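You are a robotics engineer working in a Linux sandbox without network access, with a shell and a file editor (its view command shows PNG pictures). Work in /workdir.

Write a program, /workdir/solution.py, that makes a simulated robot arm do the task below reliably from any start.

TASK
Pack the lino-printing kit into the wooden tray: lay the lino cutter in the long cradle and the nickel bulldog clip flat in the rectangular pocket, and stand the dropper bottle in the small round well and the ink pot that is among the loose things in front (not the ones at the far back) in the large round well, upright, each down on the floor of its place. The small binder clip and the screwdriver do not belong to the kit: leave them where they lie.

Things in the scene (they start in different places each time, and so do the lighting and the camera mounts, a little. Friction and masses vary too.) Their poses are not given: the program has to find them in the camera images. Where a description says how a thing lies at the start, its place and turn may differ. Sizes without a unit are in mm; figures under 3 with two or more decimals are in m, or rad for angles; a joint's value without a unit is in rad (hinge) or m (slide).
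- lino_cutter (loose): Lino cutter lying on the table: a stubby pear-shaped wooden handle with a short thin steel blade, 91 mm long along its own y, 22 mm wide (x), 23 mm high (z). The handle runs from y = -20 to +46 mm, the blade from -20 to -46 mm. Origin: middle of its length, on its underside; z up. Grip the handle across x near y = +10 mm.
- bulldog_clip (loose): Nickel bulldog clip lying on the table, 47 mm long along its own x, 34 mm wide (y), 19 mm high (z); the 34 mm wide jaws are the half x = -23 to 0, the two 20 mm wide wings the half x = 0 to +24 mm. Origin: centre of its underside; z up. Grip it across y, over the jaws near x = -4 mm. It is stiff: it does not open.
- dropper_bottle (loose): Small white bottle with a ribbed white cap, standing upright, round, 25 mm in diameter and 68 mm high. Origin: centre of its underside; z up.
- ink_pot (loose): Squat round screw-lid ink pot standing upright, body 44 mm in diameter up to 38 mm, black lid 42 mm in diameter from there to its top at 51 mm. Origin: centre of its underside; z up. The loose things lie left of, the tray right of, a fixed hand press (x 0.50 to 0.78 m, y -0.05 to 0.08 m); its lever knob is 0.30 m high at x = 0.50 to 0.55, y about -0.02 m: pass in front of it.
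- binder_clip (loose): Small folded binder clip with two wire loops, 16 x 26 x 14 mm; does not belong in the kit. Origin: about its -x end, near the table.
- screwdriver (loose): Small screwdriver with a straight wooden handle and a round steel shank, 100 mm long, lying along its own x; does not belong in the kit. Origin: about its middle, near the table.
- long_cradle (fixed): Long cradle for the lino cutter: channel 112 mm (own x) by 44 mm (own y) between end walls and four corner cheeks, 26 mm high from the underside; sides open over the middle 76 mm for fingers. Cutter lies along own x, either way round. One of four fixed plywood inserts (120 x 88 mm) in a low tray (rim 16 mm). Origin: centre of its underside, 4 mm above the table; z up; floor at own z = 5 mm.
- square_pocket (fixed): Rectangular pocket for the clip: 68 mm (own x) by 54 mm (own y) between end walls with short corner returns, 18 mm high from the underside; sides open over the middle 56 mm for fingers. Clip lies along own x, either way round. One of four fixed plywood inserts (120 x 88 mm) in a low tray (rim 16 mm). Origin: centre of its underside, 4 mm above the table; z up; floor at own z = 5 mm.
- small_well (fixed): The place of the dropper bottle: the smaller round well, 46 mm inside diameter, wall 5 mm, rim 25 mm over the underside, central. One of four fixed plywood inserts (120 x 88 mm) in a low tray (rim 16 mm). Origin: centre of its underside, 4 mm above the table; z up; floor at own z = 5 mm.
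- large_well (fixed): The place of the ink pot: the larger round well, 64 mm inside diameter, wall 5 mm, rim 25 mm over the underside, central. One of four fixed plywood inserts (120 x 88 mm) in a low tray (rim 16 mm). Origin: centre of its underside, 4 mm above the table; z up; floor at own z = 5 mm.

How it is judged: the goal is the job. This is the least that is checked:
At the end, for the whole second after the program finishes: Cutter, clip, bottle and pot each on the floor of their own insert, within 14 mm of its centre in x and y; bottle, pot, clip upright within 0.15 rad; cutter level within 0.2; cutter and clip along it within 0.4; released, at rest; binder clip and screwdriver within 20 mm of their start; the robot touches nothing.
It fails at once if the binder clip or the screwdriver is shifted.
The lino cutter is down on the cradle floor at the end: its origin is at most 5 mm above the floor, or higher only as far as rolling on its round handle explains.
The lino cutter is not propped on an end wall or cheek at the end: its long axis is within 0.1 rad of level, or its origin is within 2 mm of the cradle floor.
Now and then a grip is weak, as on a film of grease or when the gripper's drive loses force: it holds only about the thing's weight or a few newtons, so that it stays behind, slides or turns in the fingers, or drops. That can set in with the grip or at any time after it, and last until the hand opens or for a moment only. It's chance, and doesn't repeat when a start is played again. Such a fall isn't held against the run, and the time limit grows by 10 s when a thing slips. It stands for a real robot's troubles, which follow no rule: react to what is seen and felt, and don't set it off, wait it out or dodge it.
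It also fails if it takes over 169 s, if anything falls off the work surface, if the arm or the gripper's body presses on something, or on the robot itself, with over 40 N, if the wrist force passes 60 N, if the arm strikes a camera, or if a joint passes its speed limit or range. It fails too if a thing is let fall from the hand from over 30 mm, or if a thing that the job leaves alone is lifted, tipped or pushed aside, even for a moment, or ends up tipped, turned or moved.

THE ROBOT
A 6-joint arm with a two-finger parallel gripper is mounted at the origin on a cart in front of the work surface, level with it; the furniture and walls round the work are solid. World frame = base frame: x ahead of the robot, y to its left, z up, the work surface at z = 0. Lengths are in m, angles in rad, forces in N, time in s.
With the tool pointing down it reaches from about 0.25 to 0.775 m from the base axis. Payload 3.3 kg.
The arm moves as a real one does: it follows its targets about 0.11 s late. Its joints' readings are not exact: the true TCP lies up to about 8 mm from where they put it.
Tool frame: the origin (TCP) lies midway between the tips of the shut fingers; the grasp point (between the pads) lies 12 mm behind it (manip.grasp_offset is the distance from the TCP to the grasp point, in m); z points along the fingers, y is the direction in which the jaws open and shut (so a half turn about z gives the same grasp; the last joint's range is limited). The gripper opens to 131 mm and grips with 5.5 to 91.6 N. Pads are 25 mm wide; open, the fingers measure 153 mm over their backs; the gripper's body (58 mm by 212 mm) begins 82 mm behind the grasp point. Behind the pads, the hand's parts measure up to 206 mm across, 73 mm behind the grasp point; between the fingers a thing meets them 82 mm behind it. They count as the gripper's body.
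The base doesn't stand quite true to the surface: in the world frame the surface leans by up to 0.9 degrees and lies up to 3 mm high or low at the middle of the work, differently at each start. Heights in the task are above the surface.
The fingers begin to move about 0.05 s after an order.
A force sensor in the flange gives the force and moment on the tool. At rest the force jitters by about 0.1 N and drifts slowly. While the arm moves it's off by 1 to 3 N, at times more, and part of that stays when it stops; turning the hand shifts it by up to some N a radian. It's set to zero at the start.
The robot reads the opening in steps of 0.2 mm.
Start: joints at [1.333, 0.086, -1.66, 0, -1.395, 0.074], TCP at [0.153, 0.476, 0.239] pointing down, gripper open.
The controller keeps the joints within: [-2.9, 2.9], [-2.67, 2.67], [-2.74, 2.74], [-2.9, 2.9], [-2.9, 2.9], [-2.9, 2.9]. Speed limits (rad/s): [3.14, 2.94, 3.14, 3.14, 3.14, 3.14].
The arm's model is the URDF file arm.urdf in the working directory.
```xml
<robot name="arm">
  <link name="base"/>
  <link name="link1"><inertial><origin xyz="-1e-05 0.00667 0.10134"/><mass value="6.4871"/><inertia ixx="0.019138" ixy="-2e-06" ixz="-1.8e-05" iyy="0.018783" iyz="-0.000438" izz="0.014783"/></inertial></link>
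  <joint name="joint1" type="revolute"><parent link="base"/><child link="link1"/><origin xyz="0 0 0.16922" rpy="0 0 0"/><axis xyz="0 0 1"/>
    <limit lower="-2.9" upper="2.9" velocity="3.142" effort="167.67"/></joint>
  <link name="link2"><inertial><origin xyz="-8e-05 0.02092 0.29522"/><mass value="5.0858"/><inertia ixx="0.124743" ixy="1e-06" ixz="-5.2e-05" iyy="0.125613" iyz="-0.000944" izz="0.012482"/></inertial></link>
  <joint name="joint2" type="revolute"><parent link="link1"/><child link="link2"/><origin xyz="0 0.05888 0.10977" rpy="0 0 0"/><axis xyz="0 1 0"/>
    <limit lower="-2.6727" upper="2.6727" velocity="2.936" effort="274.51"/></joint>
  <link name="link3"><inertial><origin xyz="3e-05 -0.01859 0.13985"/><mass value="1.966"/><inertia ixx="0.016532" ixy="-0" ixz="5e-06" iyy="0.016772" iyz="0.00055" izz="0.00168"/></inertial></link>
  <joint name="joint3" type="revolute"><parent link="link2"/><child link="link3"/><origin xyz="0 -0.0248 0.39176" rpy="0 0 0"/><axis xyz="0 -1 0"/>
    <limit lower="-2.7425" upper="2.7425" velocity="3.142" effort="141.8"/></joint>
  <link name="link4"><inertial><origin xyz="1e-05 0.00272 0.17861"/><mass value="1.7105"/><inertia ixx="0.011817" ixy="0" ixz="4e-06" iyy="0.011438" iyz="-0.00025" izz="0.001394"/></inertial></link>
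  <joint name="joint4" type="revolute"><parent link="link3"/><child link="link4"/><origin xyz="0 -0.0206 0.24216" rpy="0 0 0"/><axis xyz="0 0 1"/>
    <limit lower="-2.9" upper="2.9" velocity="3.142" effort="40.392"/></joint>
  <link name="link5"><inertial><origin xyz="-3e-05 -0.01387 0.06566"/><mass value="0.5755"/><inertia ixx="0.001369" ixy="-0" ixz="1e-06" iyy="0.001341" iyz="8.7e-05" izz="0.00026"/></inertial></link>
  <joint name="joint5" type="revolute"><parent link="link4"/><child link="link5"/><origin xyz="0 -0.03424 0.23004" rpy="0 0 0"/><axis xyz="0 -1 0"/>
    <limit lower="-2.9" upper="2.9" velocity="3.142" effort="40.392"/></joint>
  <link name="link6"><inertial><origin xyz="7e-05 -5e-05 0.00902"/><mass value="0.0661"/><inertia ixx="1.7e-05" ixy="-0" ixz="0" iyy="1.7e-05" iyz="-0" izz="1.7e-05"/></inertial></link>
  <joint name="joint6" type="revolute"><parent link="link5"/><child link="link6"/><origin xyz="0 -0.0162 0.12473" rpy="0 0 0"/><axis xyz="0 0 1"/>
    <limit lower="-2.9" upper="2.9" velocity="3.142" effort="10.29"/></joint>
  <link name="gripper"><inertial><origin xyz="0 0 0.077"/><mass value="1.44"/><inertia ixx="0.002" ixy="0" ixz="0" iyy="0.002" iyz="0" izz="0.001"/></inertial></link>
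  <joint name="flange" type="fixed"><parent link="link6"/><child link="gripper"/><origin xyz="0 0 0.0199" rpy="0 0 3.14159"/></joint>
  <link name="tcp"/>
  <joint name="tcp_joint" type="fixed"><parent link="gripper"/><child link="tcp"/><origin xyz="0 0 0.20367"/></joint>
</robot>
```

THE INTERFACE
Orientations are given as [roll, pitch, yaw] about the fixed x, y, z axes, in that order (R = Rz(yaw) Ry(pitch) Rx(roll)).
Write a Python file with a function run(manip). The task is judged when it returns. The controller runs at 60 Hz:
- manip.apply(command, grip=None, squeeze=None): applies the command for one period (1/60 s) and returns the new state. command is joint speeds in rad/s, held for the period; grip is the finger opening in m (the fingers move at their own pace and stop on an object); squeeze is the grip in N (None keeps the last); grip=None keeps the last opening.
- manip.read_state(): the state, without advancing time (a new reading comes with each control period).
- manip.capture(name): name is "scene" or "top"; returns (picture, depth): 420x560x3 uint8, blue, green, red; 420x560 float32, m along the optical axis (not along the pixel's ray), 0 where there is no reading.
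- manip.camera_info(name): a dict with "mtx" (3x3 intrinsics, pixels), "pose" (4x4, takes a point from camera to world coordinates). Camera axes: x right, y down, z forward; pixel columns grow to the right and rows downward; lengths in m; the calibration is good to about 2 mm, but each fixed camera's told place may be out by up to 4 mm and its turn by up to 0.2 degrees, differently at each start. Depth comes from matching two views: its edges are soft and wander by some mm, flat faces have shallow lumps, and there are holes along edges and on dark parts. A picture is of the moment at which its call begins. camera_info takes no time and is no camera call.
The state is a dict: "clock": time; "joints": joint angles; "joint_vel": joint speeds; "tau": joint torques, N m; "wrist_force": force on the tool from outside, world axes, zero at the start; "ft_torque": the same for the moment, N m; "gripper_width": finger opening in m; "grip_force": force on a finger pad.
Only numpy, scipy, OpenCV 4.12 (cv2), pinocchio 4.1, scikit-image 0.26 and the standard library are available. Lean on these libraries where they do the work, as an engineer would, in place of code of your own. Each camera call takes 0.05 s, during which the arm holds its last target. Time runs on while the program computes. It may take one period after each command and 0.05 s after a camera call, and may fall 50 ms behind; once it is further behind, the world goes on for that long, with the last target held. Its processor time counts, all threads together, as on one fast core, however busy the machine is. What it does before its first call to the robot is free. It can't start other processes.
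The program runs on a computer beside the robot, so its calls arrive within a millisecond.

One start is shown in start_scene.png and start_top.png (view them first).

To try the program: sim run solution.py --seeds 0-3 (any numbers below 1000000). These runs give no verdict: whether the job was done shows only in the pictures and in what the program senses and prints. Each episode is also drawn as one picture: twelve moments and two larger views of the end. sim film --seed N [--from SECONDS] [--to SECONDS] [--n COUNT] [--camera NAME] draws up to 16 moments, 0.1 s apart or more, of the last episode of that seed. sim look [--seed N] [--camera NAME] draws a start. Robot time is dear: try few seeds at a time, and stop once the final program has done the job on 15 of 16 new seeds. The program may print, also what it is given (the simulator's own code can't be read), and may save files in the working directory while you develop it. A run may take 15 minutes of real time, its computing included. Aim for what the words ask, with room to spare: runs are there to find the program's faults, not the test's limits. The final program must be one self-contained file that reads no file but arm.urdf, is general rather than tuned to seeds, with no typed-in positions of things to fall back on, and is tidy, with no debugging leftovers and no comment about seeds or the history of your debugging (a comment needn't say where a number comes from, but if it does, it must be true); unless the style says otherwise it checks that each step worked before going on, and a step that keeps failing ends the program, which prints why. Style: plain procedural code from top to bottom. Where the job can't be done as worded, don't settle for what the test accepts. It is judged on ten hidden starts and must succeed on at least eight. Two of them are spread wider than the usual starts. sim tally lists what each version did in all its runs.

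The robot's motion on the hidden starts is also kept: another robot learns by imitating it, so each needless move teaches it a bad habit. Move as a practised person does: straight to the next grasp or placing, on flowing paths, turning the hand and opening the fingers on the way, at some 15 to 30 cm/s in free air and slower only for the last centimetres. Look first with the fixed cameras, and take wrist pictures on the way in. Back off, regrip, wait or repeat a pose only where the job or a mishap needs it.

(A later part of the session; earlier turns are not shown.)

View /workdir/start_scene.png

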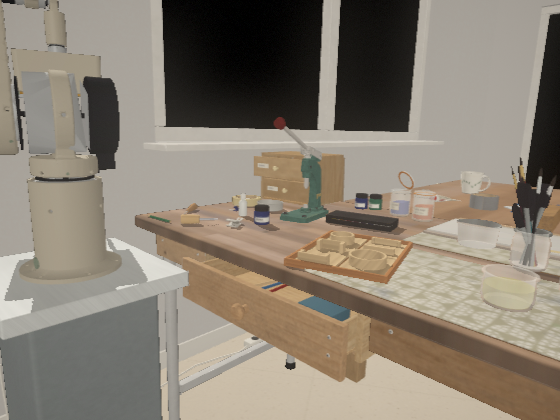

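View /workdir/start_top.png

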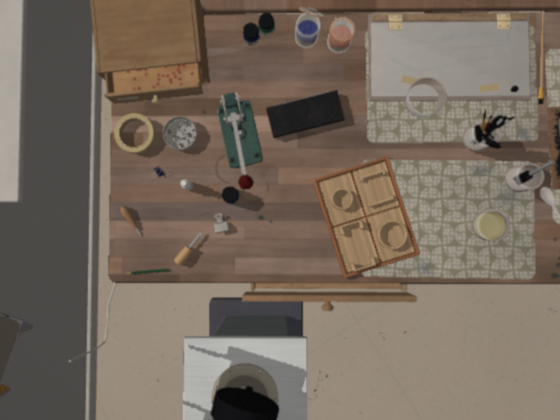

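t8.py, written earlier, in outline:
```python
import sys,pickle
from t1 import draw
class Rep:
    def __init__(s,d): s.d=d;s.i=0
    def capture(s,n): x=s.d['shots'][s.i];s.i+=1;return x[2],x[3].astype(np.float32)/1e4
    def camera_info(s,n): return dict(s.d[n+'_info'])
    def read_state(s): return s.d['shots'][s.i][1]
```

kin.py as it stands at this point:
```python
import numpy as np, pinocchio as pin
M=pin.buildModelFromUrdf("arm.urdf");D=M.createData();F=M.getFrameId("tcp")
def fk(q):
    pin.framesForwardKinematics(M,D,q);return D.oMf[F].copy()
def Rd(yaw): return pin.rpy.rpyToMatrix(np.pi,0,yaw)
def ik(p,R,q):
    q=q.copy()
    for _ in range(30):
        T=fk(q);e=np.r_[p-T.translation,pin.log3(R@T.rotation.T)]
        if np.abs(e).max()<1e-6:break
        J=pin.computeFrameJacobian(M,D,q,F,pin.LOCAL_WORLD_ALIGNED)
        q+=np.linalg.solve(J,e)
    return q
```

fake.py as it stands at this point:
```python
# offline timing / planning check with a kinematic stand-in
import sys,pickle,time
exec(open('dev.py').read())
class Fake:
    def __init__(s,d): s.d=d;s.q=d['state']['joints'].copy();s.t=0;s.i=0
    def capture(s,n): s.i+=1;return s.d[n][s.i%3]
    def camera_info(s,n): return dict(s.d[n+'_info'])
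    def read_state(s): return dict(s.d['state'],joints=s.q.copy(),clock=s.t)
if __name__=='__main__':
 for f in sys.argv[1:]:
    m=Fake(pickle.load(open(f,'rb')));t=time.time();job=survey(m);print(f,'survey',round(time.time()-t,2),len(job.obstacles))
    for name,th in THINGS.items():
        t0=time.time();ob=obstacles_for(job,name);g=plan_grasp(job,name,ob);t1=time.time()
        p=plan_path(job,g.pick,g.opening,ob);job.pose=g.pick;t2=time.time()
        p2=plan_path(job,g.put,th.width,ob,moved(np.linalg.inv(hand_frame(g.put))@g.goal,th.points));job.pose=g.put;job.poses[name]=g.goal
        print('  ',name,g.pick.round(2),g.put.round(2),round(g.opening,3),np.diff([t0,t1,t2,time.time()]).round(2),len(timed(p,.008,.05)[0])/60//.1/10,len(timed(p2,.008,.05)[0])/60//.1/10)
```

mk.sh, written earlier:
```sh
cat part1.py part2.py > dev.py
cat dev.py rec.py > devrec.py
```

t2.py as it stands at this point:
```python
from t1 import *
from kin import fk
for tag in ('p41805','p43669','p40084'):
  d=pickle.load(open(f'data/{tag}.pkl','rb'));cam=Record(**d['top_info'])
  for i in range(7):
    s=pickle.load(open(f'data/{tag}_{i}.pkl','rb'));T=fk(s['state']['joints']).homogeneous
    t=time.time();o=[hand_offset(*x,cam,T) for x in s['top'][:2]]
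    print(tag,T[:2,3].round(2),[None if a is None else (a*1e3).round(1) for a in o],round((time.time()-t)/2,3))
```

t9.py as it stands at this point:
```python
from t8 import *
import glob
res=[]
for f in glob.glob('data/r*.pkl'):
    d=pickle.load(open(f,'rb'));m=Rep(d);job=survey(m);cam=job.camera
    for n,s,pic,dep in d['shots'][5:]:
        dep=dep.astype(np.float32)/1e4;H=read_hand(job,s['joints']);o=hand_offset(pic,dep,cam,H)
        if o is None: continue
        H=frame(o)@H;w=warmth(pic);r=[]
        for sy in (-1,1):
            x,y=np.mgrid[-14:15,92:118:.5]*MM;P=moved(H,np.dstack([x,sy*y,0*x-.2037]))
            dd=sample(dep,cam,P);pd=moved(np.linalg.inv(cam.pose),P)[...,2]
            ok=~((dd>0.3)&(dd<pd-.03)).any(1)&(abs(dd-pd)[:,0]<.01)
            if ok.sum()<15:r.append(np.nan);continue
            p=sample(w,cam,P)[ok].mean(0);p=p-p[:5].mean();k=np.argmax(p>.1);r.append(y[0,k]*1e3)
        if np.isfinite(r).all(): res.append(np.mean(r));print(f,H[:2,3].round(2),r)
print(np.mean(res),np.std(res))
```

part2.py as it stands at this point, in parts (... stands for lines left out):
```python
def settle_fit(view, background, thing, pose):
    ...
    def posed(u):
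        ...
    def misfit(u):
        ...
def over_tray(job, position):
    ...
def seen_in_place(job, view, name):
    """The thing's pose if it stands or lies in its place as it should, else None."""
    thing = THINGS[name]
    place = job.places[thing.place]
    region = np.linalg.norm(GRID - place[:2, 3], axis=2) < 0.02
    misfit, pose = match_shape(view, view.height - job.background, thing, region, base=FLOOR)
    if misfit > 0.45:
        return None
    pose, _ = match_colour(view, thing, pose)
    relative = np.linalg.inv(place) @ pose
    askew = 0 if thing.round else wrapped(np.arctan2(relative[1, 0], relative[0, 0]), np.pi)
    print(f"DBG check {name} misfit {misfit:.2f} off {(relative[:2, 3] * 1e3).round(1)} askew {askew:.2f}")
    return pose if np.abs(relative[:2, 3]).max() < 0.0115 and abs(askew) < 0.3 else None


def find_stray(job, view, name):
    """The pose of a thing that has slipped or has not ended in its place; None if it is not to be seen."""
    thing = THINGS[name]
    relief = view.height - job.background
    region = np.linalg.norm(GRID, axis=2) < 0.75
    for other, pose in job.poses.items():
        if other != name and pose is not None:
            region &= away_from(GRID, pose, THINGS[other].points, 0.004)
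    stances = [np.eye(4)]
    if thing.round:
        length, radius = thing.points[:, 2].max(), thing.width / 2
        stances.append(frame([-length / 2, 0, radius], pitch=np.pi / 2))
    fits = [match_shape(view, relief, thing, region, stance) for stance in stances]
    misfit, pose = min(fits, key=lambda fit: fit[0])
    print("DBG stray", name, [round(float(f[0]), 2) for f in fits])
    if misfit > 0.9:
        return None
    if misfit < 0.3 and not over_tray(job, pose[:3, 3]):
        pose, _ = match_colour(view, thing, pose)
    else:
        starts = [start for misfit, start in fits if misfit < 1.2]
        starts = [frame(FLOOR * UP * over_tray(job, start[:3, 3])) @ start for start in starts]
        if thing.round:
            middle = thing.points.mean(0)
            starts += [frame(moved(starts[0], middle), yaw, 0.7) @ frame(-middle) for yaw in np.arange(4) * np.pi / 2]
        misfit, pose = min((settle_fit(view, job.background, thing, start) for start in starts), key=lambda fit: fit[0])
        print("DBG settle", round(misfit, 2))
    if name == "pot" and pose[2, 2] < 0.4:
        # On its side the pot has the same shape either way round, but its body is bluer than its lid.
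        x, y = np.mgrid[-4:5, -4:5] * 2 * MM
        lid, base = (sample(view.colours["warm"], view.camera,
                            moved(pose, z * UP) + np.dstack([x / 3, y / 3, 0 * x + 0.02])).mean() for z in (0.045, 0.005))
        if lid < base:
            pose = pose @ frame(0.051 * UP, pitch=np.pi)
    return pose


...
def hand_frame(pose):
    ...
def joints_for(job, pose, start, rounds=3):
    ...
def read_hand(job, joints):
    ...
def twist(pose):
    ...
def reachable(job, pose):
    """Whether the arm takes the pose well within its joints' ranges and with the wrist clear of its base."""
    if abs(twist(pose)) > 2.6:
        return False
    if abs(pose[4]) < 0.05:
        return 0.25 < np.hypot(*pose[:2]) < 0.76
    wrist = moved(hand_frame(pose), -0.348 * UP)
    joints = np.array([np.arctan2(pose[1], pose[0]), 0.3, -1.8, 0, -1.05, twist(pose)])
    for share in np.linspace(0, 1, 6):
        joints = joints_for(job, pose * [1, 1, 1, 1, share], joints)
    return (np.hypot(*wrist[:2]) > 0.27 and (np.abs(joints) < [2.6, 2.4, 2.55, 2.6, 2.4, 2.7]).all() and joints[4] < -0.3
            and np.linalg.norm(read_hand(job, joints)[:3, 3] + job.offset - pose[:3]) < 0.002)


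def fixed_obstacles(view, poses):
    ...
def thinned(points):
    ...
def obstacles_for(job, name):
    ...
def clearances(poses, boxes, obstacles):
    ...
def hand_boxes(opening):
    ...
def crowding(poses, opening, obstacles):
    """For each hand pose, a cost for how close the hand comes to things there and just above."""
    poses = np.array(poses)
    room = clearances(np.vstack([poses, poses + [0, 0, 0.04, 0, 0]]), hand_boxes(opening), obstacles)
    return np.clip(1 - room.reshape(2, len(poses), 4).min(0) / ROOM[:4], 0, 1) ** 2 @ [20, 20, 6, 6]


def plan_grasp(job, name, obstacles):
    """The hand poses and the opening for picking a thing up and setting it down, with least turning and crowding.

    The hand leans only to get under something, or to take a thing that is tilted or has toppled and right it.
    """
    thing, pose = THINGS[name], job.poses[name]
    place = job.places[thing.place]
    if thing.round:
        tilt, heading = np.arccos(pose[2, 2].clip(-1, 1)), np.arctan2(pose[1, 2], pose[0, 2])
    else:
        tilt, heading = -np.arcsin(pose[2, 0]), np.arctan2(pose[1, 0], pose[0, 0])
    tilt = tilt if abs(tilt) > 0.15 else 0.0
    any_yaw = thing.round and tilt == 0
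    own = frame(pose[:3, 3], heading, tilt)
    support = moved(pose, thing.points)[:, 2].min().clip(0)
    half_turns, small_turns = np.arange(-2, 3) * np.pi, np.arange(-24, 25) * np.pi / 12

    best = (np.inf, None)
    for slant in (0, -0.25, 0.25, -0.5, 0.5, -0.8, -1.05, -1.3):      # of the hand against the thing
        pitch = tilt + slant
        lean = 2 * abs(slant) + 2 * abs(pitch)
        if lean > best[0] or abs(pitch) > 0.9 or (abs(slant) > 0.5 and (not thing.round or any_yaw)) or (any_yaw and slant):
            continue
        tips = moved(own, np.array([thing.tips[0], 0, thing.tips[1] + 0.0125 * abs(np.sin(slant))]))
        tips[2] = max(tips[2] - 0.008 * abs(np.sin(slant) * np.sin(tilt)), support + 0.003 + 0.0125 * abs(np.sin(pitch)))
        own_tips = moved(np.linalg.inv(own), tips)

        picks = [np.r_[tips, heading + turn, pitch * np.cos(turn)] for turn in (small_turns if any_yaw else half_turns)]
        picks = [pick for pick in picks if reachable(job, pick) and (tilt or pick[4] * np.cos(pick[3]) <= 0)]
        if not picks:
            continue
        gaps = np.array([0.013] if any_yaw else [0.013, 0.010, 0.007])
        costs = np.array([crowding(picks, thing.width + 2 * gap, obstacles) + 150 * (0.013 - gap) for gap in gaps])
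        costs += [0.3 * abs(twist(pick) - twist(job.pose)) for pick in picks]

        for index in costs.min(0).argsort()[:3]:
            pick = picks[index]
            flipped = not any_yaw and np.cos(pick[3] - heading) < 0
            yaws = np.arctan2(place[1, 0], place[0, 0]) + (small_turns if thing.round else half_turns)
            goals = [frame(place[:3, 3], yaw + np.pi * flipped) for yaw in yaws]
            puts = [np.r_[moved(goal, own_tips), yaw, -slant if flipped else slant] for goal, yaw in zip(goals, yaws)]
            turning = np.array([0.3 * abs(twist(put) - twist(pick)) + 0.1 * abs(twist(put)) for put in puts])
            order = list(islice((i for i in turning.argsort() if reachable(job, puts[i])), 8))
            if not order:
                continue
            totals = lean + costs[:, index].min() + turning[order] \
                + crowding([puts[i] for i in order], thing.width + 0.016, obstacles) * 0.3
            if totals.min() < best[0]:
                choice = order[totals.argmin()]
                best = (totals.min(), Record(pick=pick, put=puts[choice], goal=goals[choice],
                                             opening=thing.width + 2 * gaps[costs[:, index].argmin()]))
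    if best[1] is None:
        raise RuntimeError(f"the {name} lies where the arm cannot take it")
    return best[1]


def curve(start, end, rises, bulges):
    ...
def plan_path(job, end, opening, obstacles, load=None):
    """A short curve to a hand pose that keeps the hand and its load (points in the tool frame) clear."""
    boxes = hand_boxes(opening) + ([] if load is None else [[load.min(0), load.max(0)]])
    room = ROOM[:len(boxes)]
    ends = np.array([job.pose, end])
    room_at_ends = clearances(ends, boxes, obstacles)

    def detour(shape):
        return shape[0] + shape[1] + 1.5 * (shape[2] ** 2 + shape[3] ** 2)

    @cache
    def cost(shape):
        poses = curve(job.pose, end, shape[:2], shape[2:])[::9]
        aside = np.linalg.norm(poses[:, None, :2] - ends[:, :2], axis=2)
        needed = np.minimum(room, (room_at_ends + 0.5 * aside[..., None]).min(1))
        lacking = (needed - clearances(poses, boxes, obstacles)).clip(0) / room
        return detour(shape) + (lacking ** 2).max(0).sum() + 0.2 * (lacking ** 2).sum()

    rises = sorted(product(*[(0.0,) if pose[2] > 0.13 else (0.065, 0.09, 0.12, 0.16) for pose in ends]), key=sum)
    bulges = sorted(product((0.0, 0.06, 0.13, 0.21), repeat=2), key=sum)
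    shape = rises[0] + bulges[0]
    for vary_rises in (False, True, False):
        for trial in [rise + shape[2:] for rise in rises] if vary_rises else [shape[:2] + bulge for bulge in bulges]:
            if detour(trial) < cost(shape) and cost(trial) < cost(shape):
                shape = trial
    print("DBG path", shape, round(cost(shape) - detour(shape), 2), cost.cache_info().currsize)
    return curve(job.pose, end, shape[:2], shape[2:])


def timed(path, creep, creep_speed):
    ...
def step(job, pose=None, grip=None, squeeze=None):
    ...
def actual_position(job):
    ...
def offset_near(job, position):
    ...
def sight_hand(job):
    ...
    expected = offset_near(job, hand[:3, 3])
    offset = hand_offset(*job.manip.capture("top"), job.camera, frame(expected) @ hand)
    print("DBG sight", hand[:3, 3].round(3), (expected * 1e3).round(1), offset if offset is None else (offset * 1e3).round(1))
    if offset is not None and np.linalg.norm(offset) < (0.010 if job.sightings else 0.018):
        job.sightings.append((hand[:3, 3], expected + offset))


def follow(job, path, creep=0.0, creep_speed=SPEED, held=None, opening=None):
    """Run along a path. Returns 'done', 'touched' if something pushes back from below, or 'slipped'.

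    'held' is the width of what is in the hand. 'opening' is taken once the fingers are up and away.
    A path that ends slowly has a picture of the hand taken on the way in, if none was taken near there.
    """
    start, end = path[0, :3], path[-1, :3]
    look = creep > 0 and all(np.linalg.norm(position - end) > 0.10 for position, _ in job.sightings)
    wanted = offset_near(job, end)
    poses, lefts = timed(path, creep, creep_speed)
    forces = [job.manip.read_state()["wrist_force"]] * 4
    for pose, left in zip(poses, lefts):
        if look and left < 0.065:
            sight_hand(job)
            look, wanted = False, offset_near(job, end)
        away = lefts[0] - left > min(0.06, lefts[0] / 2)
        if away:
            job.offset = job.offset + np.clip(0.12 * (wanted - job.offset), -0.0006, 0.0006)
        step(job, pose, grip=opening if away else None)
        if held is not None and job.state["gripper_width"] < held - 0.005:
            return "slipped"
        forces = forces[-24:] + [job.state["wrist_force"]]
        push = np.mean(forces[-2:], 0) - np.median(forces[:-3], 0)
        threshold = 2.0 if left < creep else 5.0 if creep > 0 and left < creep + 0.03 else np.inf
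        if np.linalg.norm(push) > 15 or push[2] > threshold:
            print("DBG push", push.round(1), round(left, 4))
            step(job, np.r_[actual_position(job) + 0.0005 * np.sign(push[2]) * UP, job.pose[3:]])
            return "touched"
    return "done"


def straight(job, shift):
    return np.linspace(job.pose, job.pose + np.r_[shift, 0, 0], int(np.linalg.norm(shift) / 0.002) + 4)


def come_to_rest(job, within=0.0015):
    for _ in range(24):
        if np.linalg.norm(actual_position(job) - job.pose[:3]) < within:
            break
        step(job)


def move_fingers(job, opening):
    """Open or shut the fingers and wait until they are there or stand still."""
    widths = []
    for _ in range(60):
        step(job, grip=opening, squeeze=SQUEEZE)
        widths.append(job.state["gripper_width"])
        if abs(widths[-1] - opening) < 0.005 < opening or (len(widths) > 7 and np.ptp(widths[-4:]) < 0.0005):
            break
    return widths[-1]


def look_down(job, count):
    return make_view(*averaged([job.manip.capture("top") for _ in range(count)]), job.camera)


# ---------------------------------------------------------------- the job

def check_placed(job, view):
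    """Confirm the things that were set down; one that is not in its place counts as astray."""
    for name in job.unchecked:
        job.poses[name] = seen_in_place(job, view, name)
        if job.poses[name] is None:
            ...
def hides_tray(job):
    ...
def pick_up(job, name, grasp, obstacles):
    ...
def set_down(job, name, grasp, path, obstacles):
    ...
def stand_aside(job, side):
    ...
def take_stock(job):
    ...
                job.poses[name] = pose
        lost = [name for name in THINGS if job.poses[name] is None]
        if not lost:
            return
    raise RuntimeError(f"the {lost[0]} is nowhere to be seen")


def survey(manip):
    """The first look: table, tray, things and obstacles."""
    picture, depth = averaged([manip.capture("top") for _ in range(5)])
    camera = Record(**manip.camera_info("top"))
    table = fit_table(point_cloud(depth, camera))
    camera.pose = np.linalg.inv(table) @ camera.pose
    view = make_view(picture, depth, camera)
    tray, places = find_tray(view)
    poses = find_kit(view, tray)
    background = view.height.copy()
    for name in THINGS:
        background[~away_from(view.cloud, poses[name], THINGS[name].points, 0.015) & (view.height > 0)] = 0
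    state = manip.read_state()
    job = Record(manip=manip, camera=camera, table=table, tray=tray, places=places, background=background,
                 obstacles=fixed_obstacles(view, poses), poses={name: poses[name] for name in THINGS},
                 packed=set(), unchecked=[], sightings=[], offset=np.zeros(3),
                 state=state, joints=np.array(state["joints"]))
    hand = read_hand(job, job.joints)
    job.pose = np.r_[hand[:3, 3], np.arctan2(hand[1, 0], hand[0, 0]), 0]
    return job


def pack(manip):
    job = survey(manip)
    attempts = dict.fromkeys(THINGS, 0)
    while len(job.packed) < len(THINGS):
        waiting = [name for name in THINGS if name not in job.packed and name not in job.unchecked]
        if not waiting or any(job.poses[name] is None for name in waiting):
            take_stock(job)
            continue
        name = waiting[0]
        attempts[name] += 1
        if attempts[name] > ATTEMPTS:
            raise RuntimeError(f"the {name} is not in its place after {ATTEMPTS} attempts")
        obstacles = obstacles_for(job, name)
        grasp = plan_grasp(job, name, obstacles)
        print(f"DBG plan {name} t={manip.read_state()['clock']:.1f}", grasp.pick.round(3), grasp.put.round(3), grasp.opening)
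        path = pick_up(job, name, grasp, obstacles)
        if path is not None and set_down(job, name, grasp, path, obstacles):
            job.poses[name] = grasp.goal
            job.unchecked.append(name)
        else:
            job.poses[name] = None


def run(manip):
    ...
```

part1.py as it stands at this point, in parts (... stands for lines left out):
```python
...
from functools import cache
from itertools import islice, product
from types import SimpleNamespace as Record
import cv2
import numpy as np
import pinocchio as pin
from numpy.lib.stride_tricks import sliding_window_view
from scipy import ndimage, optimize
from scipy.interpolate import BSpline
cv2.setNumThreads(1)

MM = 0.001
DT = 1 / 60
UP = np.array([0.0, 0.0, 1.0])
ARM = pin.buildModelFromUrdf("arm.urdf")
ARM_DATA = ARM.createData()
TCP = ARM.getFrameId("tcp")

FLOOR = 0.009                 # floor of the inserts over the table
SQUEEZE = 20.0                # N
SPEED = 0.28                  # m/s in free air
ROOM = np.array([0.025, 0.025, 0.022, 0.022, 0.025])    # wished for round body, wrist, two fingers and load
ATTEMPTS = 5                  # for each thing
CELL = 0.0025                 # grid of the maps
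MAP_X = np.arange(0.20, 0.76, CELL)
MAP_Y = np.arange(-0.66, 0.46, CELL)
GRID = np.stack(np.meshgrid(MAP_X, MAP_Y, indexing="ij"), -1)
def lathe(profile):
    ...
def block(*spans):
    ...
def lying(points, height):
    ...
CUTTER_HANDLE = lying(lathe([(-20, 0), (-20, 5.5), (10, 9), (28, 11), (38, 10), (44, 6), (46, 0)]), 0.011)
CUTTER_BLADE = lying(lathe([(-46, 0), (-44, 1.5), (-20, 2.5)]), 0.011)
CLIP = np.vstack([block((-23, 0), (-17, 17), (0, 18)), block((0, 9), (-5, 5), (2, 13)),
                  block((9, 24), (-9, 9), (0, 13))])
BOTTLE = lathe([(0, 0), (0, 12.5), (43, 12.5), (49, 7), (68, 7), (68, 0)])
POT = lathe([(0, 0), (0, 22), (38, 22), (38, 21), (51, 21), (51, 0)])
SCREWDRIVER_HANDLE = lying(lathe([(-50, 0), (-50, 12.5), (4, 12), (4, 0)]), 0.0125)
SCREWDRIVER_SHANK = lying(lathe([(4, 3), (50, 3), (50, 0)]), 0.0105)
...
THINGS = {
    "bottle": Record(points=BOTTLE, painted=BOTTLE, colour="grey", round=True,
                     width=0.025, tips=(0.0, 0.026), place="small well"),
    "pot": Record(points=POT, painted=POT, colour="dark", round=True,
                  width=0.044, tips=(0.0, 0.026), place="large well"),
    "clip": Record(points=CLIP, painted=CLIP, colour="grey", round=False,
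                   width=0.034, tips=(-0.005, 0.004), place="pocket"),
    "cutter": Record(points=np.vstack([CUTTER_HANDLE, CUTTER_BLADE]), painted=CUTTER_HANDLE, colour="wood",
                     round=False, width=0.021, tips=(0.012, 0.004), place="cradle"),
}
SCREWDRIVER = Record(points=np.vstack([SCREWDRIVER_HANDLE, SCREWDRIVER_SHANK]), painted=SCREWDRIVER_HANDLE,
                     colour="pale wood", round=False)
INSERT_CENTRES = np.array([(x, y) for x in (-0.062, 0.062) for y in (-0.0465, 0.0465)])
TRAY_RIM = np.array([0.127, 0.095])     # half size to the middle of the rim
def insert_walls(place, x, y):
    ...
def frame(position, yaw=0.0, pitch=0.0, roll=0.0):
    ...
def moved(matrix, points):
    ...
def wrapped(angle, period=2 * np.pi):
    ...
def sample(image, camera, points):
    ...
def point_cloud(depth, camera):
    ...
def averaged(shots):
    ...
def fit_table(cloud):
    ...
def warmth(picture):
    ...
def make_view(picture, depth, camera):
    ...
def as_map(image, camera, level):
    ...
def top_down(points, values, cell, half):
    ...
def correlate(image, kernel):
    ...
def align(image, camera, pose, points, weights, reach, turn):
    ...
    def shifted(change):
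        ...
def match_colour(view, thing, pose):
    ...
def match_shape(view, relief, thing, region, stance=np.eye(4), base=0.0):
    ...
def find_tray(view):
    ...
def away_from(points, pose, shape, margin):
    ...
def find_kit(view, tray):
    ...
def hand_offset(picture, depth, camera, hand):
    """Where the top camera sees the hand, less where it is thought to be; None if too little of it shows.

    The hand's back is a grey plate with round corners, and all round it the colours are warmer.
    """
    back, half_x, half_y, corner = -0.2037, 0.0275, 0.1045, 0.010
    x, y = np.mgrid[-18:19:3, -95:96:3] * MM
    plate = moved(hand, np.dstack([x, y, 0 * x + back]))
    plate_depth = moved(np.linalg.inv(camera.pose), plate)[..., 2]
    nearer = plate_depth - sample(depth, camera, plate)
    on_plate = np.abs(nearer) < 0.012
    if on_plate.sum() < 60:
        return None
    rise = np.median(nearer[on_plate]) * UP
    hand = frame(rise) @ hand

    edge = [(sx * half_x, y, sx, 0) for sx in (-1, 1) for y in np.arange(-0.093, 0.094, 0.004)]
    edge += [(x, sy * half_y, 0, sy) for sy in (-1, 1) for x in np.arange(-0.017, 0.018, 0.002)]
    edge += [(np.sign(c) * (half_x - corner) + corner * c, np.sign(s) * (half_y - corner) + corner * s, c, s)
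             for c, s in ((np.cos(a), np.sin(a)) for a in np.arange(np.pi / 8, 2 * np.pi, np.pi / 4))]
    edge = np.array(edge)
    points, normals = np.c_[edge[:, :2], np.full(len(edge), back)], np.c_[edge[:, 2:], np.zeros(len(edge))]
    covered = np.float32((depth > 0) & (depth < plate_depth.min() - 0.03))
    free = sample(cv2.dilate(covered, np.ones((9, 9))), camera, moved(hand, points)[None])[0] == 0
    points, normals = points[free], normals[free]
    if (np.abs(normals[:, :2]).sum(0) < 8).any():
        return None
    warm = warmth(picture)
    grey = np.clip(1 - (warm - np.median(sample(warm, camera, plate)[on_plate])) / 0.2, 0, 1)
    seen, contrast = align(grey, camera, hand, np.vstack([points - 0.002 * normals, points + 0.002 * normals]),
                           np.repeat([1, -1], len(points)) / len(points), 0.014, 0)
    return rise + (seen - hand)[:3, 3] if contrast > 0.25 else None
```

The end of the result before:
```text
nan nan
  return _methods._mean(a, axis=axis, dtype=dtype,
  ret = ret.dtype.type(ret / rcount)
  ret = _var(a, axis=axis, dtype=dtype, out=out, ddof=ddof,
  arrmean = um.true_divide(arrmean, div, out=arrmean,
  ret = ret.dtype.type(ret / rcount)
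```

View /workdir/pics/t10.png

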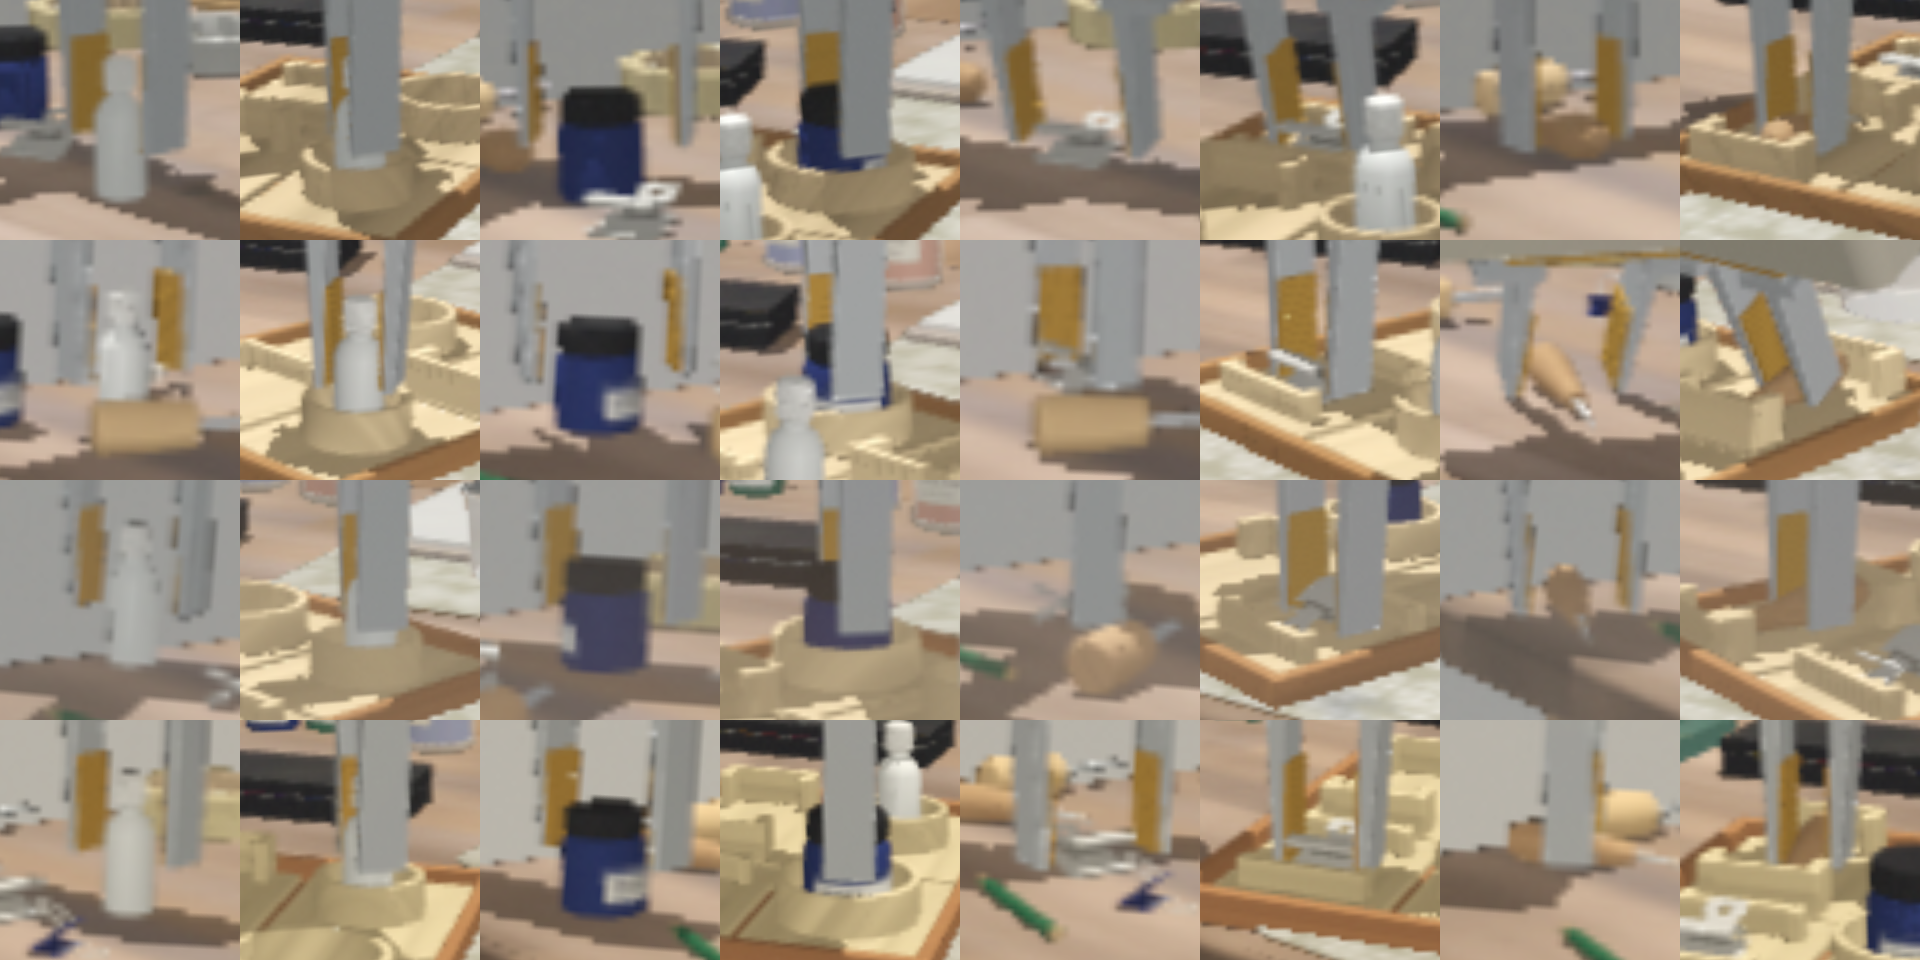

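```bash
cd /workdir; sed -i 's/92:118/84:118/; s/if ok.sum()<15/if ok.sum()<8/; s/r.append(y\[0,k\]\*1e3)/r.append(round(y[0,k]*1e3,1))/; s/if np.isfinite(r).all(): res.append(np.mean(r));print(f,H\[:2,3\].round(2),r)/res.append(np.mean(r));print(f,H[:2,3].round(2),H[:2,1].round(1),*r)/; s/np.mean(res),np.std(res)/np.nanmean(res),np.nanstd(res)/' t9.py; OMP_NUM_THREADS=1 python t9.py | grep -v nan; cat > t11.py <<'E'
from t8 import *
out=[]
for tag in ('p41805','p43669','p40084'):
  d=pickle.load(open(f'data/{tag}.pkl','rb'));cam=Record(**d['top_info'])
  from kin import fk
  for i in (0,5,6):
    s=pickle.load(open(f'data/{tag}_{i}.pkl','rb'));H=fk(s['state']['joints']).homogeneous;pic,dep=averaged(s['top'])
    H=frame(hand_offset(pic,dep,cam,H))@H;w=warmth(pic)
    for sy in (-1,1):
        x,y=np.mgrid[-10:11,96:114:1.5]*MM;P=moved(H,np.dstack([x,sy*y,0*x-.2037]));p=sample(w,cam,P).mean(0);print(tag,i,sy,(100*(p-p[0])).round().astype(int))
E
python t11.py
```

```text
p41805 0 -1 [ 0  0  0  1  4  9 14 16 17 17 17 17]
p41805 0 1 [ 0  0  0  2  6 10 14 17 19 19 19 19]
p41805 5 -1 [ 0  0  1  3  7 13 18 23 27 26 22 18]
p41805 5 1 [ 0  0  0  2  6 11 17 26 36 41 43 43]
p41805 6 -1 [ 0  0  1  4  8 13 15 17 18 21 26 31]
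p41805 6 1 [ 0  0  0  0  3  7 12 15 14 13 13 14]
p43669 0 -1 [ 0  0  0  1  5 11 15 18 19 19 19 19]
p43669 0 1 [ 0  0  1  3  8 13 17 20 21 21 22 26]
p43669 5 -1 [ 0  0  0  2  6 12 17 22 28 31 31 28]
p43669 5 1 [ 0  0  0  1  6 12 20 30 37 41 42 42]
p43669 6 -1 [ 0  0  1  4 10 15 18 19 21 24 28 34]
p43669 6 1 [ 0  0  0  1  3  8 13 15 14 13 13 14]
p40084 0 -1 [ 0  0  0  1  4 10 15 17 18 18 18 18]
p40084 0 1 [ 0  0  0  2  5 11 14 17 18 19 20 23]
p40084 5 -1 [ 0  0  1  3  7 13 18 20 20 17 15 14]
p40084 5 1 [ 0  0  0  1  4  9 16 27 36 42 45 47]
p40084 6 -1 [ 0  0  1  3  7 12 16 17 18 21 27 32]
p40084 6 1 [ 0  0  0  1  5 10 14 16 15 15 14 13]
/workdir/t9.py:17: RuntimeWarning: Mean of empty slice
  print(np.nanmean(res),np.nanstd(res))
numpy/lib/_nanfunctions_impl.py:2015: RuntimeWarning: Degrees of freedom <= 0 for slice.
  var = nanvar(a, axis=axis, dtype=dtype, out=out, ddof=ddof,
```

```bash
cd /workdir; sed -i 's/-0.2037, 0.0275, 0.1045, 0.010/-0.2037, 0.0265, 0.1032, 0.010/' part1.py; python - <<'E'
s=open('part2.py').read()
def rep(a,b,new):
    global s
    i=s.index(a);j=s.index(b,i);s=s[:i]+new+s[j:]
def sub(a,b):
    global s
    assert a in s,a
    s=s.replace(a,b)
sub("view.height - job.background, thing, region, base","view.height.clip(0) - job.background, thing, region, base")
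sub("background = view.height.copy()","background = view.height.clip(0)")
sub(", 0.015) & (view.height > 0)] = 0",", 0.016) & (background < 0.08)] = 0")
sub("""    relief = view.height - job.background
    region = np.linalg.norm(GRID, axis=2) < 0.75
""","""    relief = view.height.clip(0) - job.background
    hidden = cv2.dilate(np.float32(view.height > 0.11), np.ones((9, 9)))
    region = (np.linalg.norm(GRID, axis=2) < 0.75) & (as_map(hidden, view.camera, 0.02) == 0)
""")
sub("""        print("DBG settle", round(misfit, 2))
""","""        print("DBG settle", round(misfit, 2))
        if misfit > 0.6:
            return None
""")
sub("poses + [0, 0, 0.04, 0, 0]","poses + [0, 0, 0.025, 0, 0]")
sub("lean = 2 * abs(slant) + 2 * abs(pitch)","lean = 4 * abs(slant) + 4 * abs(pitch)")
sub("goal=goals[choice],\n","own=own, goal=goals[choice],\n")
sub("else (0.065, 0.09, 0.12, 0.16) for pose in ends]), key=sum)","else (0.065, 0.045, 0.09, 0.12, 0.16) for pose in ends]),\n                   key=lambda rise: detour(rise + (0, 0)))")
sub("return shape[0] + shape[1] + 1.5 *","return abs(shape[0] - 0.065) + abs(shape[1] - 0.065) + 1.5 *")
sub("""        return detour(shape) + (lacking ** 2).max(0).sum() + 0.2 * (lacking ** 2).sum()""",
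"""        wrist = np.array([moved(hand_frame(pose), WRIST)[:2] for pose in poses])
        cramped = max(0.25 - np.linalg.norm(wrist, axis=1).min(), 0) / 0.05
        return detour(shape) + (lacking ** 2).max(0).sum() + 0.2 * (lacking ** 2).sum() + cramped ** 2""")
sub("moved(hand_frame(pose), -0.348 * UP)","moved(hand_frame(pose), WRIST)")
rep("def follow","def straight",'''def follow(job, path, creep=0.0, creep_speed=SPEED, held=None, opening=None, touch=2.0):
    """Run along a path and say how it ended: 'done', 'touched', 'slipped' or 'weak'.

    The last 'creep' of the path is taken slowly, feeling for a push of 'touch' N from below; on the way in
    the hand is sighted if it has not been near there. 'held' is the width of what is in the hand: a grip that
    goes weak counts only while that can still be put straight back. 'opening' is taken once the hand is clear.
    """
    end = path[-1, :3]
    look = creep > 0 and all(np.linalg.norm(position - end) > 0.10 for position, _ in job.sightings)
    wanted = offset_near(job, end)
    poses, lefts = timed(path, creep, creep_speed)
    forces = [job.manip.read_state()["wrist_force"]] * 4
    for pose, left in zip(poses, lefts):
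        if look and left < 0.065:
            sight_hand(job)
            look, wanted = False, offset_near(job, end)
        gone = lefts[0] - left
        clear = gone > min(0.06, lefts[0] / 2)
        if clear:
            job.offset = job.offset + np.clip(0.12 * (wanted - job.offset), -0.0006, 0.0006)
        step(job, pose, grip=opening if clear else None)
        if held is not None and job.state["gripper_width"] < held - 0.005:
            return "slipped"
        if held is not None and gone < 0.015 and job.state["grip_force"] < WEAK_GRIP:
            return "weak"
        forces = forces[-24:] + [job.state["wrist_force"]]
        push = np.mean(forces[-2:], 0) - np.median(forces[:-3], 0)
        threshold = touch if left < creep else touch + 3 if creep > 0 and left < creep + 0.03 else np.inf
        if np.linalg.norm(push) > 15 or push[2] > threshold:
            print("DBG push", push.round(1), round(left, 4))
            step(job, np.r_[actual_position(job) + 0.0005 * np.sign(push[2]) * UP, job.pose[3:]])
            return "touched"
    return "done"


''')
rep("def straight","def come_to_rest",'''def line(start, end):
    return np.linspace(start, end, int(np.linalg.norm((end - start)[:3]) / 0.002) + 4)


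def raised(pose, height):
    return pose + [0, 0, height, 0, 0]


''')
rep("def move_fingers","def look_down",'''def open_fingers(job, opening):
    for _ in range(30):
        step(job, grip=opening, squeeze=SQUEEZE)
        if job.state["gripper_width"] > opening - 0.005:
            break


def shut_fingers(job):
    """Shut the fingers until they stand still, and return their opening."""
    widths = []
    for _ in range(60):
        step(job, grip=0.0, squeeze=SQUEEZE)
        widths.append(job.state["gripper_width"])
        gripping = job.state["grip_force"] > 0.8 * SQUEEZE
        if len(widths) > (2 if gripping else 8) and np.ptp(widths[-3:]) < 0.0005:
            break
    return widths[-1]


''')
rep("# ---------------------------------------------------------------- the job","def survey",'''def wait_until_still(job):
    """Let a dropped thing finish rolling."""
    before = job.manip.capture("top")[0]
    for _ in range(25):
        for _ in range(12):
            step(job)
        now = job.manip.capture("top")[0]
        if (cv2.absdiff(now, before).max(2) > 22).sum() < 12:
            break
        before = now


# ---------------------------------------------------------------- the job

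def check_placed(job, view):
    """Confirm the things that were set down; one that is not in its place has no known pose any more."""
    for name in job.unchecked:
        job.poses[name] = seen_in_place(job, view, name)
        if job.poses[name] is None:
            print(f"the {name} is not seen in its place")
        else:
            job.packed.add(name)
    job.unchecked = []


def hides_tray(job):
    return job.pose[1] < job.tray[1, 3] + 0.27 or abs(job.pose[4]) > 0.3


def carrying_path(job, name, grasp, obstacles, sag=0.0):
    """The path to the thing's place and a little beyond; the thing may hang lower than it was gripped by 'sag'."""
    thing = THINGS[name]
    load = moved(np.linalg.inv(hand_frame(grasp.put)) @ grasp.goal, thing.points)
    load = np.vstack([load, load - sag * hand_frame(grasp.put)[2, :3]])
    path = plan_path(job, raised(grasp.put, sag), thing.width, obstacles, load)
    return np.vstack([path[:-1], line(path[-1], raised(grasp.put, -0.003))])


def pick_up(job, name, grasp, obstacles):
    """Take hold of a thing. Returns the path that carries it to its place, or None if it is not in the hand."""
    path = plan_path(job, grasp.pick, grasp.opening, obstacles)
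    if follow(job, path, 0.006, 0.035, opening=grasp.opening, touch=3.0) == "touched":
        if np.linalg.norm(job.pose[:3] - grasp.pick[:3]) > 0.008:
            print(f"the fingers were stopped on their way to the {name}")
            return None
        grasp.pick = raised(job.pose, 0.001)
        grasp.put[:3] = moved(grasp.goal @ np.linalg.inv(grasp.own), grasp.pick[:3])
        step(job, grasp.pick)
    come_to_rest(job, 0.002)

    # The pictures and the planning take place while the fingers shut.
    step(job, grip=0.0, squeeze=SQUEEZE)
    sight_hand(job)
    if job.unchecked and not hides_tray(job):
        check_placed(job, look_down(job, 2))
    path = carrying_path(job, name, grasp, obstacles)
    width = shut_fingers(job)
    print(f"DBG grip {name} t={job.state['clock']:.1f} w={width*1e3:.1f} f={job.state['grip_force']:.1f}")
    if abs(width - THINGS[name].width) > 0.007:
        print(f"the fingers shut to {width / MM:.0f} mm, which is not the {name}'s width")
        open_fingers(job, max(grasp.opening, width + 0.014))
        return None
    return path


def carry(job, name, grasp, path, obstacles):
    """Carry the thing to its place and lower it until it touches. Returns whether it is still in the hand."""
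    thing, sag = THINGS[name], 0.0
    for _ in range(ATTEMPTS):
        outcome = follow(job, path, 0.009 + sag, 0.02 + 0.3 * sag, held=job.state["gripper_width"])
        aside, above = np.linalg.norm(job.pose[:2] - grasp.put[:2]), job.pose[2] - grasp.put[2]
        print(f"DBG carry {name} t={job.state['clock']:.1f} {outcome} aside={aside*1e3:.1f} above={above*1e3:.1f} w={job.state['gripper_width']*1e3:.1f} f={job.state['grip_force']:.1f}")
        if outcome in ("done", "touched") and aside < 0.012 and above < 0.045:
            return True
        if outcome == "weak" and np.linalg.norm(path[0, :3] - grasp.pick[:3]) < 0.002:
            print(f"the grip on the {name} is weak: taking hold again")
            follow(job, line(job.pose, grasp.pick))
            come_to_rest(job)
            open_fingers(job, thing.width + 0.012)
        come_to_rest(job, 0.004)
        if shut_fingers(job) < 0.004:
            print(f"the {name} slipped out of the hand")
            return False
        if outcome != "weak":
            print(f"the {name} has slid in the fingers or met something")
            sag = 0.04 if thing.round else 0.02
        path = carrying_path(job, name, grasp, obstacles, sag)
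    raise RuntimeError(f"the {name} cannot be carried to its place")


def let_go(job, name, grasp):
    thing = THINGS[name]
    if not thing.round and job.pose[2] > grasp.put[2] + 0.004:
        # A flat thing that touches early has turned in the fingers; held lightly, it lies down as it is lowered.
        for _ in range(8):
            step(job, squeeze=6.0)
        follow(job, line(job.pose, grasp.put), 0.05, 0.03, touch=8.0)
    opening = thing.width + 0.016
    step(job, grip=opening)
    sight_hand(job)
    open_fingers(job, opening)


def stand_aside(job, side):
    """Swing the hand to the left (1) or right (-1), out of the top camera's way."""
    bearing = np.clip(np.arctan2(job.pose[1], job.pose[0]) + side * 0.62, -1.0, 0.9)
    if side > 0:
        bearing = max(bearing, np.arcsin(np.clip((job.tray[1, 3] + 0.29) / 0.35, -1, 1)))
    end = np.r_[0.35 * np.cos(bearing), 0.35 * np.sin(bearing), 0.135, 0, 0]
    end[3] = twist(end) - np.clip(twist(job.pose), -2, 2)
    if follow(job, plan_path(job, end, 0.06, obstacles_for(job, None))) == "touched":
        raise RuntimeError("the hand met something on its way aside")
    come_to_rest(job, 0.01)


def take_stock(job):
    """Get out of the camera's way, check what was set down and find what is astray."""
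    astray = any(pose is None for pose in job.poses.values())
    first = -1 if astray and job.pose[1] > -0.1 else 1
    for side in (first, -first, -first, first):
        stand_aside(job, side)
        if astray:
            wait_until_still(job)
        view = look_down(job, 4)
        if not hides_tray(job):
            check_placed(job, view)
        for name in THINGS:
            if job.poses[name] is None:
                job.poses[name] = seen_in_place(job, view, name)
                if job.poses[name] is None:
                    job.poses[name] = pose = find_stray(job, view, name)
                    print("DBG found", name, None if pose is None else (pose[:3, 3].round(3), pose[:3, 2].round(2), pose[:3, 0].round(2)))
                else:
                    job.packed.add(name)
        astray = [name for name in THINGS if job.poses[name] is None]
        if not astray:
            return
    raise RuntimeError(f"the {astray[0]} is nowhere to be seen")


''')
sub("""and set_down(job, name, grasp, path, obstacles):
""","""and carry(job, name, grasp, path, obstacles):
            let_go(job, name, grasp)
""")
open('part2.py','w').write(s)
s=open('part1.py').read()
sub("SPEED = 0.28 ","WEAK_GRIP = 6.0               # N\nSPEED = 0.28 ")
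sub('TCP = ARM.getFrameId("tcp")\n','TCP = ARM.getFrameId("tcp")\nWRIST = -0.348 * UP           # the fifth joint in the tool frame\n')
open('part1.py','w').write(s)
E
sed -i 's/SCENE=True/SCENE=False/; s/shots\[:38\]/shots[:5]+shots[5:][-42:]/' rec.py; sh mk.sh; OMP_NUM_THREADS=1 python fake.py data/s{2,10}.pkl;  sim run devrec.py --seeds 4-11 > out.txt; grep -v -E "DBG (sight|path|push|plan|grip)|drawn|printed" out.txt
```

```text
data/s2.pkl survey 0.75 4451
DBG path (0.0, 0.065, 0.0, 0.0) 0.0 1
DBG path (0.065, 0.065, 0.06, 0.13) 0.0 8
   bottle [0.49 0.25 0.03 1.57 0.  ] [ 0.42 -0.44  0.03  0.24  0.  ] 0.051 [0.01 0.   0.04] 2.4 3.8
DBG path (0.065, 0.065, 0.13, 0.0) 0.01 8
DBG path (0.065, 0.065, 0.13, 0.06) 0.0 8
   pot [0.44 0.29 0.03 1.57 0.  ] [ 0.56 -0.38  0.03 -0.28  0.  ] 0.07 [0.01 0.03 0.04] 3.9 3.8
DBG path (0.09, 0.065, 0.13, 0.13) 0.01 27
DBG path (0.065, 0.065, 0.06, 0.06) 0.0 4
   clip [ 0.55  0.32  0.   -0.17  0.  ] [ 0.44 -0.35  0.01 -0.28  0.  ] 0.06 [0.04 0.1  0.02] 3.9 3.6
DBG path (0.065, 0.065, 0.0, 0.13) 0.0 6
DBG path (0.065, 0.065, 0.06, 0.06) 0.02 6
   cutter [ 0.43  0.01  0.01  1.19 -0.25] [ 0.55 -0.48  0.02 -0.28 -0.25] 0.047 [0.04 0.02 0.03] 2.9 3.0
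data/s10.pkl survey 0.56 4648
DBG path (0.0, 0.065, 0.0, 0.0) 0.0 1
DBG path (0.065, 0.065, 0.13, 0.0) 0.0 6
   bottle [0.52 0.19 0.03 0.26 0.  ] [ 0.39 -0.44  0.03 -1.03  0.  ] 0.051 [0.01 0.   0.03] 2.6 3.6
DBG path (0.065, 0.065, 0.0, 0.0) 0.0 1
DBG path (0.065, 0.065, 0.0, 0.06) 0.0 2
   pot [0.39 0.2  0.03 0.26 0.  ] [ 0.51 -0.47  0.03 -1.03  0.  ] 0.07 [0.01 0.01 0.01] 3.5 3.6
DBG path (0.09, 0.045, 0.0, 0.21) 0.1 52
DBG path (0.045, 0.16, 0.21, 0.0) 0.09 55
   clip [ 0.55  0.11  0.01  0.47 -0.5 ] [ 0.53 -0.38  0.02 -0.25 -0.5 ] 0.06 [0.03 0.21 0.25] 3.6 3.5
DBG path (0.065, 0.065, 0.06, 0.21) 0.0 12
DBG path (0.065, 0.065, 0.21, 0.0) 0.0 11
   cutter [0.57 0.23 0.   1.5  0.  ] [ 0.42 -0.35  0.01 -0.25  0.  ] 0.047 [0.04 0.05 0.05] 3.7 3.5
seed 4: ran (35.25 s, 0.6 s of it while the program computed)
  peaks (forces smoothed over 0.04 s; joint_speed as a share of its limit): {'wrist_N': 20.93, 'joint_speed': 0.31}
    DBG carry bottle t=7.1 done aside=0.0 above=-3.0 w=24.5 f=7.2
    DBG check bottle misfit 0.07 off [ 0.2 -4. ] askew 0.00
    DBG carry pot t=14.0 touched aside=0.6 above=0.5 w=43.3 f=20.0
    DBG check pot misfit 0.02 off [ 3.4 -0.4] askew 0.00
    DBG carry clip t=21.9 touched aside=0.9 above=0.1 w=33.4 f=20.0
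    DBG check clip misfit 0.05 off [ 0.2 -3.5] askew -0.01
    DBG carry cutter t=31.2 touched aside=0.9 above=0.3 w=21.0 f=20.0
    DBG check cutter misfit 0.18 off [-3.8 -0.6] askew -0.06
    the kit is packed
    TAG data/r43359
seed 5: ran (36.03 s, 0.4 s of it while the program computed)
  peaks (forces smoothed over 0.04 s; joint_speed as a share of its limit): {'wrist_N': 24.34, 'joint_speed': 0.28}
    DBG carry bottle t=7.8 touched aside=2.0 above=1.8 w=24.2 f=20.0
    DBG check bottle misfit 0.04 off [ 1.3 -4.9] askew 0.00
    DBG carry pot t=15.1 touched aside=0.5 above=1.8 w=43.3 f=20.0
    DBG check pot misfit 0.02 off [3.4 1.2] askew 0.00
    DBG carry clip t=23.8 touched aside=0.5 above=0.8 w=33.4 f=20.0
    DBG check clip misfit 0.07 off [-1.6 -3.9] askew 0.01
    DBG carry cutter t=32.4 touched aside=2.4 above=1.2 w=20.2 f=19.7
    DBG check cutter misfit 0.12 off [ 1.1 -0.6] askew 0.05
    the kit is packed
    TAG data/r39590
seed 6: ran (37.18 s, 0.41 s of it while the program computed)
  peaks (forces smoothed over 0.04 s; joint_speed as a share of its limit): {'wrist_N': 18.55, 'joint_speed': 0.26}
    DBG carry bottle t=7.2 touched aside=0.6 above=-0.4 w=24.2 f=20.0
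    DBG check bottle misfit 0.03 off [ 0.5 -2.3] askew 0.00
    DBG carry pot t=15.6 touched aside=2.2 above=0.9 w=43.3 f=20.0
    DBG check pot misfit 0.17 off [ 2.9 -6.4] askew 0.00
    DBG carry clip t=24.4 touched aside=2.6 above=0.7 w=33.4 f=20.0
    DBG check clip misfit 0.06 off [ 1.8 -3.6] askew -0.02
    DBG carry cutter t=33.2 touched aside=0.5 above=0.1 w=20.7 f=19.9
    DBG check cutter misfit 0.08 off [-1.2 -0.1] askew 0.06
    the kit is packed
    TAG data/r41889
seed 7: ran (37.11 s, 0.46 s of it while the program computed)
  peaks (forces smoothed over 0.04 s; joint_speed as a share of its limit): {'wrist_N': 20.66, 'joint_speed': 0.35}
    DBG carry bottle t=7.7 touched aside=0.6 above=0.2 w=24.2 f=20.0
    DBG check bottle misfit 0.15 off [ 0.4 -2.1] askew 0.00
    DBG carry pot t=16.4 touched aside=0.5 above=0.1 w=43.3 f=20.0
    DBG check pot misfit 0.04 off [-3.8  1.3] askew 0.00
    DBG carry clip t=24.4 touched aside=0.8 above=1.5 w=33.3 f=20.0
    DBG check clip misfit 0.07 off [-0.7 -3.5] askew -0.01
    DBG carry cutter t=33.1 touched aside=1.8 above=0.5 w=20.3 f=19.6
    DBG check cutter misfit 0.05 off [ 1.  -0.8] askew 0.04
    the kit is packed
    TAG data/r41232
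seed 8: ran (37.13 s, 0.24 s of it while the program computed)
  peaks (forces smoothed over 0.04 s; joint_speed as a share of its limit): {'wrist_N': 18.01, 'joint_speed': 0.41}
    DBG carry bottle t=7.6 touched aside=0.5 above=1.4 w=24.2 f=20.0
    DBG check bottle misfit 0.09 off [-2.9 -3.9] askew 0.00
    DBG carry pot t=16.5 touched aside=2.3 above=1.5 w=43.3 f=20.0
    DBG check pot misfit 0.03 off [-3.1 -0.5] askew 0.00
    DBG carry clip t=25.7 touched aside=1.2 above=1.1 w=33.3 f=20.0
    DBG check clip misfit 0.07 off [ 3.2 -4.8] askew -0.01
    DBG carry cutter t=33.5 touched aside=0.6 above=2.0 w=21.0 f=20.0
    DBG check cutter misfit 0.14 off [-3.9 -1.7] askew -0.03
    the kit is packed
    TAG data/r40156
seed 9: ran (34.58 s, 0.43 s of it while the program computed)
  peaks (forces smoothed over 0.04 s; joint_speed as a share of its limit): {'wrist_N': 21.28, 'joint_speed': 0.37}
    DBG carry bottle t=7.4 touched aside=0.6 above=0.2 w=24.0 f=20.0
    DBG check bottle misfit 0.04 off [-0.2 -3.4] askew 0.00
    DBG carry pot t=14.7 touched aside=2.1 above=0.8 w=43.3 f=20.0
    DBG check pot misfit 0.02 off [ 0.7 -6.6] askew 0.00
    DBG carry clip t=22.1 touched aside=0.5 above=0.0 w=33.4 f=20.0
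    DBG check clip misfit 0.08 off [-2.5 -3.5] askew 0.01
    DBG carry cutter t=30.8 touched aside=1.7 above=0.3 w=21.0 f=20.0
    DBG check cutter misfit 0.12 off [-2.4 -1.1] askew -0.04
    the kit is packed
    TAG data/r40567
seed 10: ran (37.84 s, 0.49 s of it while the program computed)
  peaks (forces smoothed over 0.04 s; joint_speed as a share of its limit): {'wrist_N': 19.22, 'joint_speed': 0.31}
    DBG carry bottle t=7.7 touched aside=0.5 above=0.8 w=24.2 f=20.0
    DBG check bottle misfit 0.10 off [-0.1 -1.1] askew 0.00
    DBG carry pot t=16.2 touched aside=0.4 above=-0.1 w=43.5 f=20.0
    DBG carry clip t=20.9 weak aside=486.9 above=3.4 w=33.8 f=5.3
    the grip on the clip is weak: taking hold again
    DBG carry clip t=25.9 touched aside=0.5 above=-0.3 w=33.4 f=20.0
    DBG check pot misfit 0.05 off [0.2 1.5] askew 0.00
    DBG check clip misfit 0.05 off [ 0.8 -1.4] askew -0.02
    DBG carry cutter t=34.3 touched aside=0.6 above=0.9 w=20.7 f=20.0
    DBG check cutter misfit 0.06 off [ 2.1 -0.5] askew -0.06
    the kit is packed
    TAG data/r42204
seed 11: ran (36.79 s, 0.59 s of it while the program computed)
  peaks (forces smoothed over 0.04 s; joint_speed as a share of its limit): {'wrist_N': 21.09, 'joint_speed': 0.35}
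    DBG carry bottle t=7.3 touched aside=1.6 above=1.2 w=24.2 f=20.0
    DBG check bottle misfit 0.11 off [ 3.5 -3.5] askew 0.00
    DBG carry pot t=16.2 touched aside=2.4 above=2.0 w=43.3 f=20.0
    DBG check pot misfit 0.02 off [0.5 0.1] askew 0.00
    DBG carry clip t=25.0 done aside=0.0 above=-3.0 w=33.4 f=20.0
    DBG check clip misfit 0.05 off [ 1.2 -4.1] askew -0.02
    DBG carry cutter t=33.3 touched aside=0.5 above=0.8 w=21.0 f=20.0
    DBG check cutter misfit 0.03 off [ 2.8 -2. ] askew 0.01
    the kit is packed
    TAG data/r38969
8 run
```

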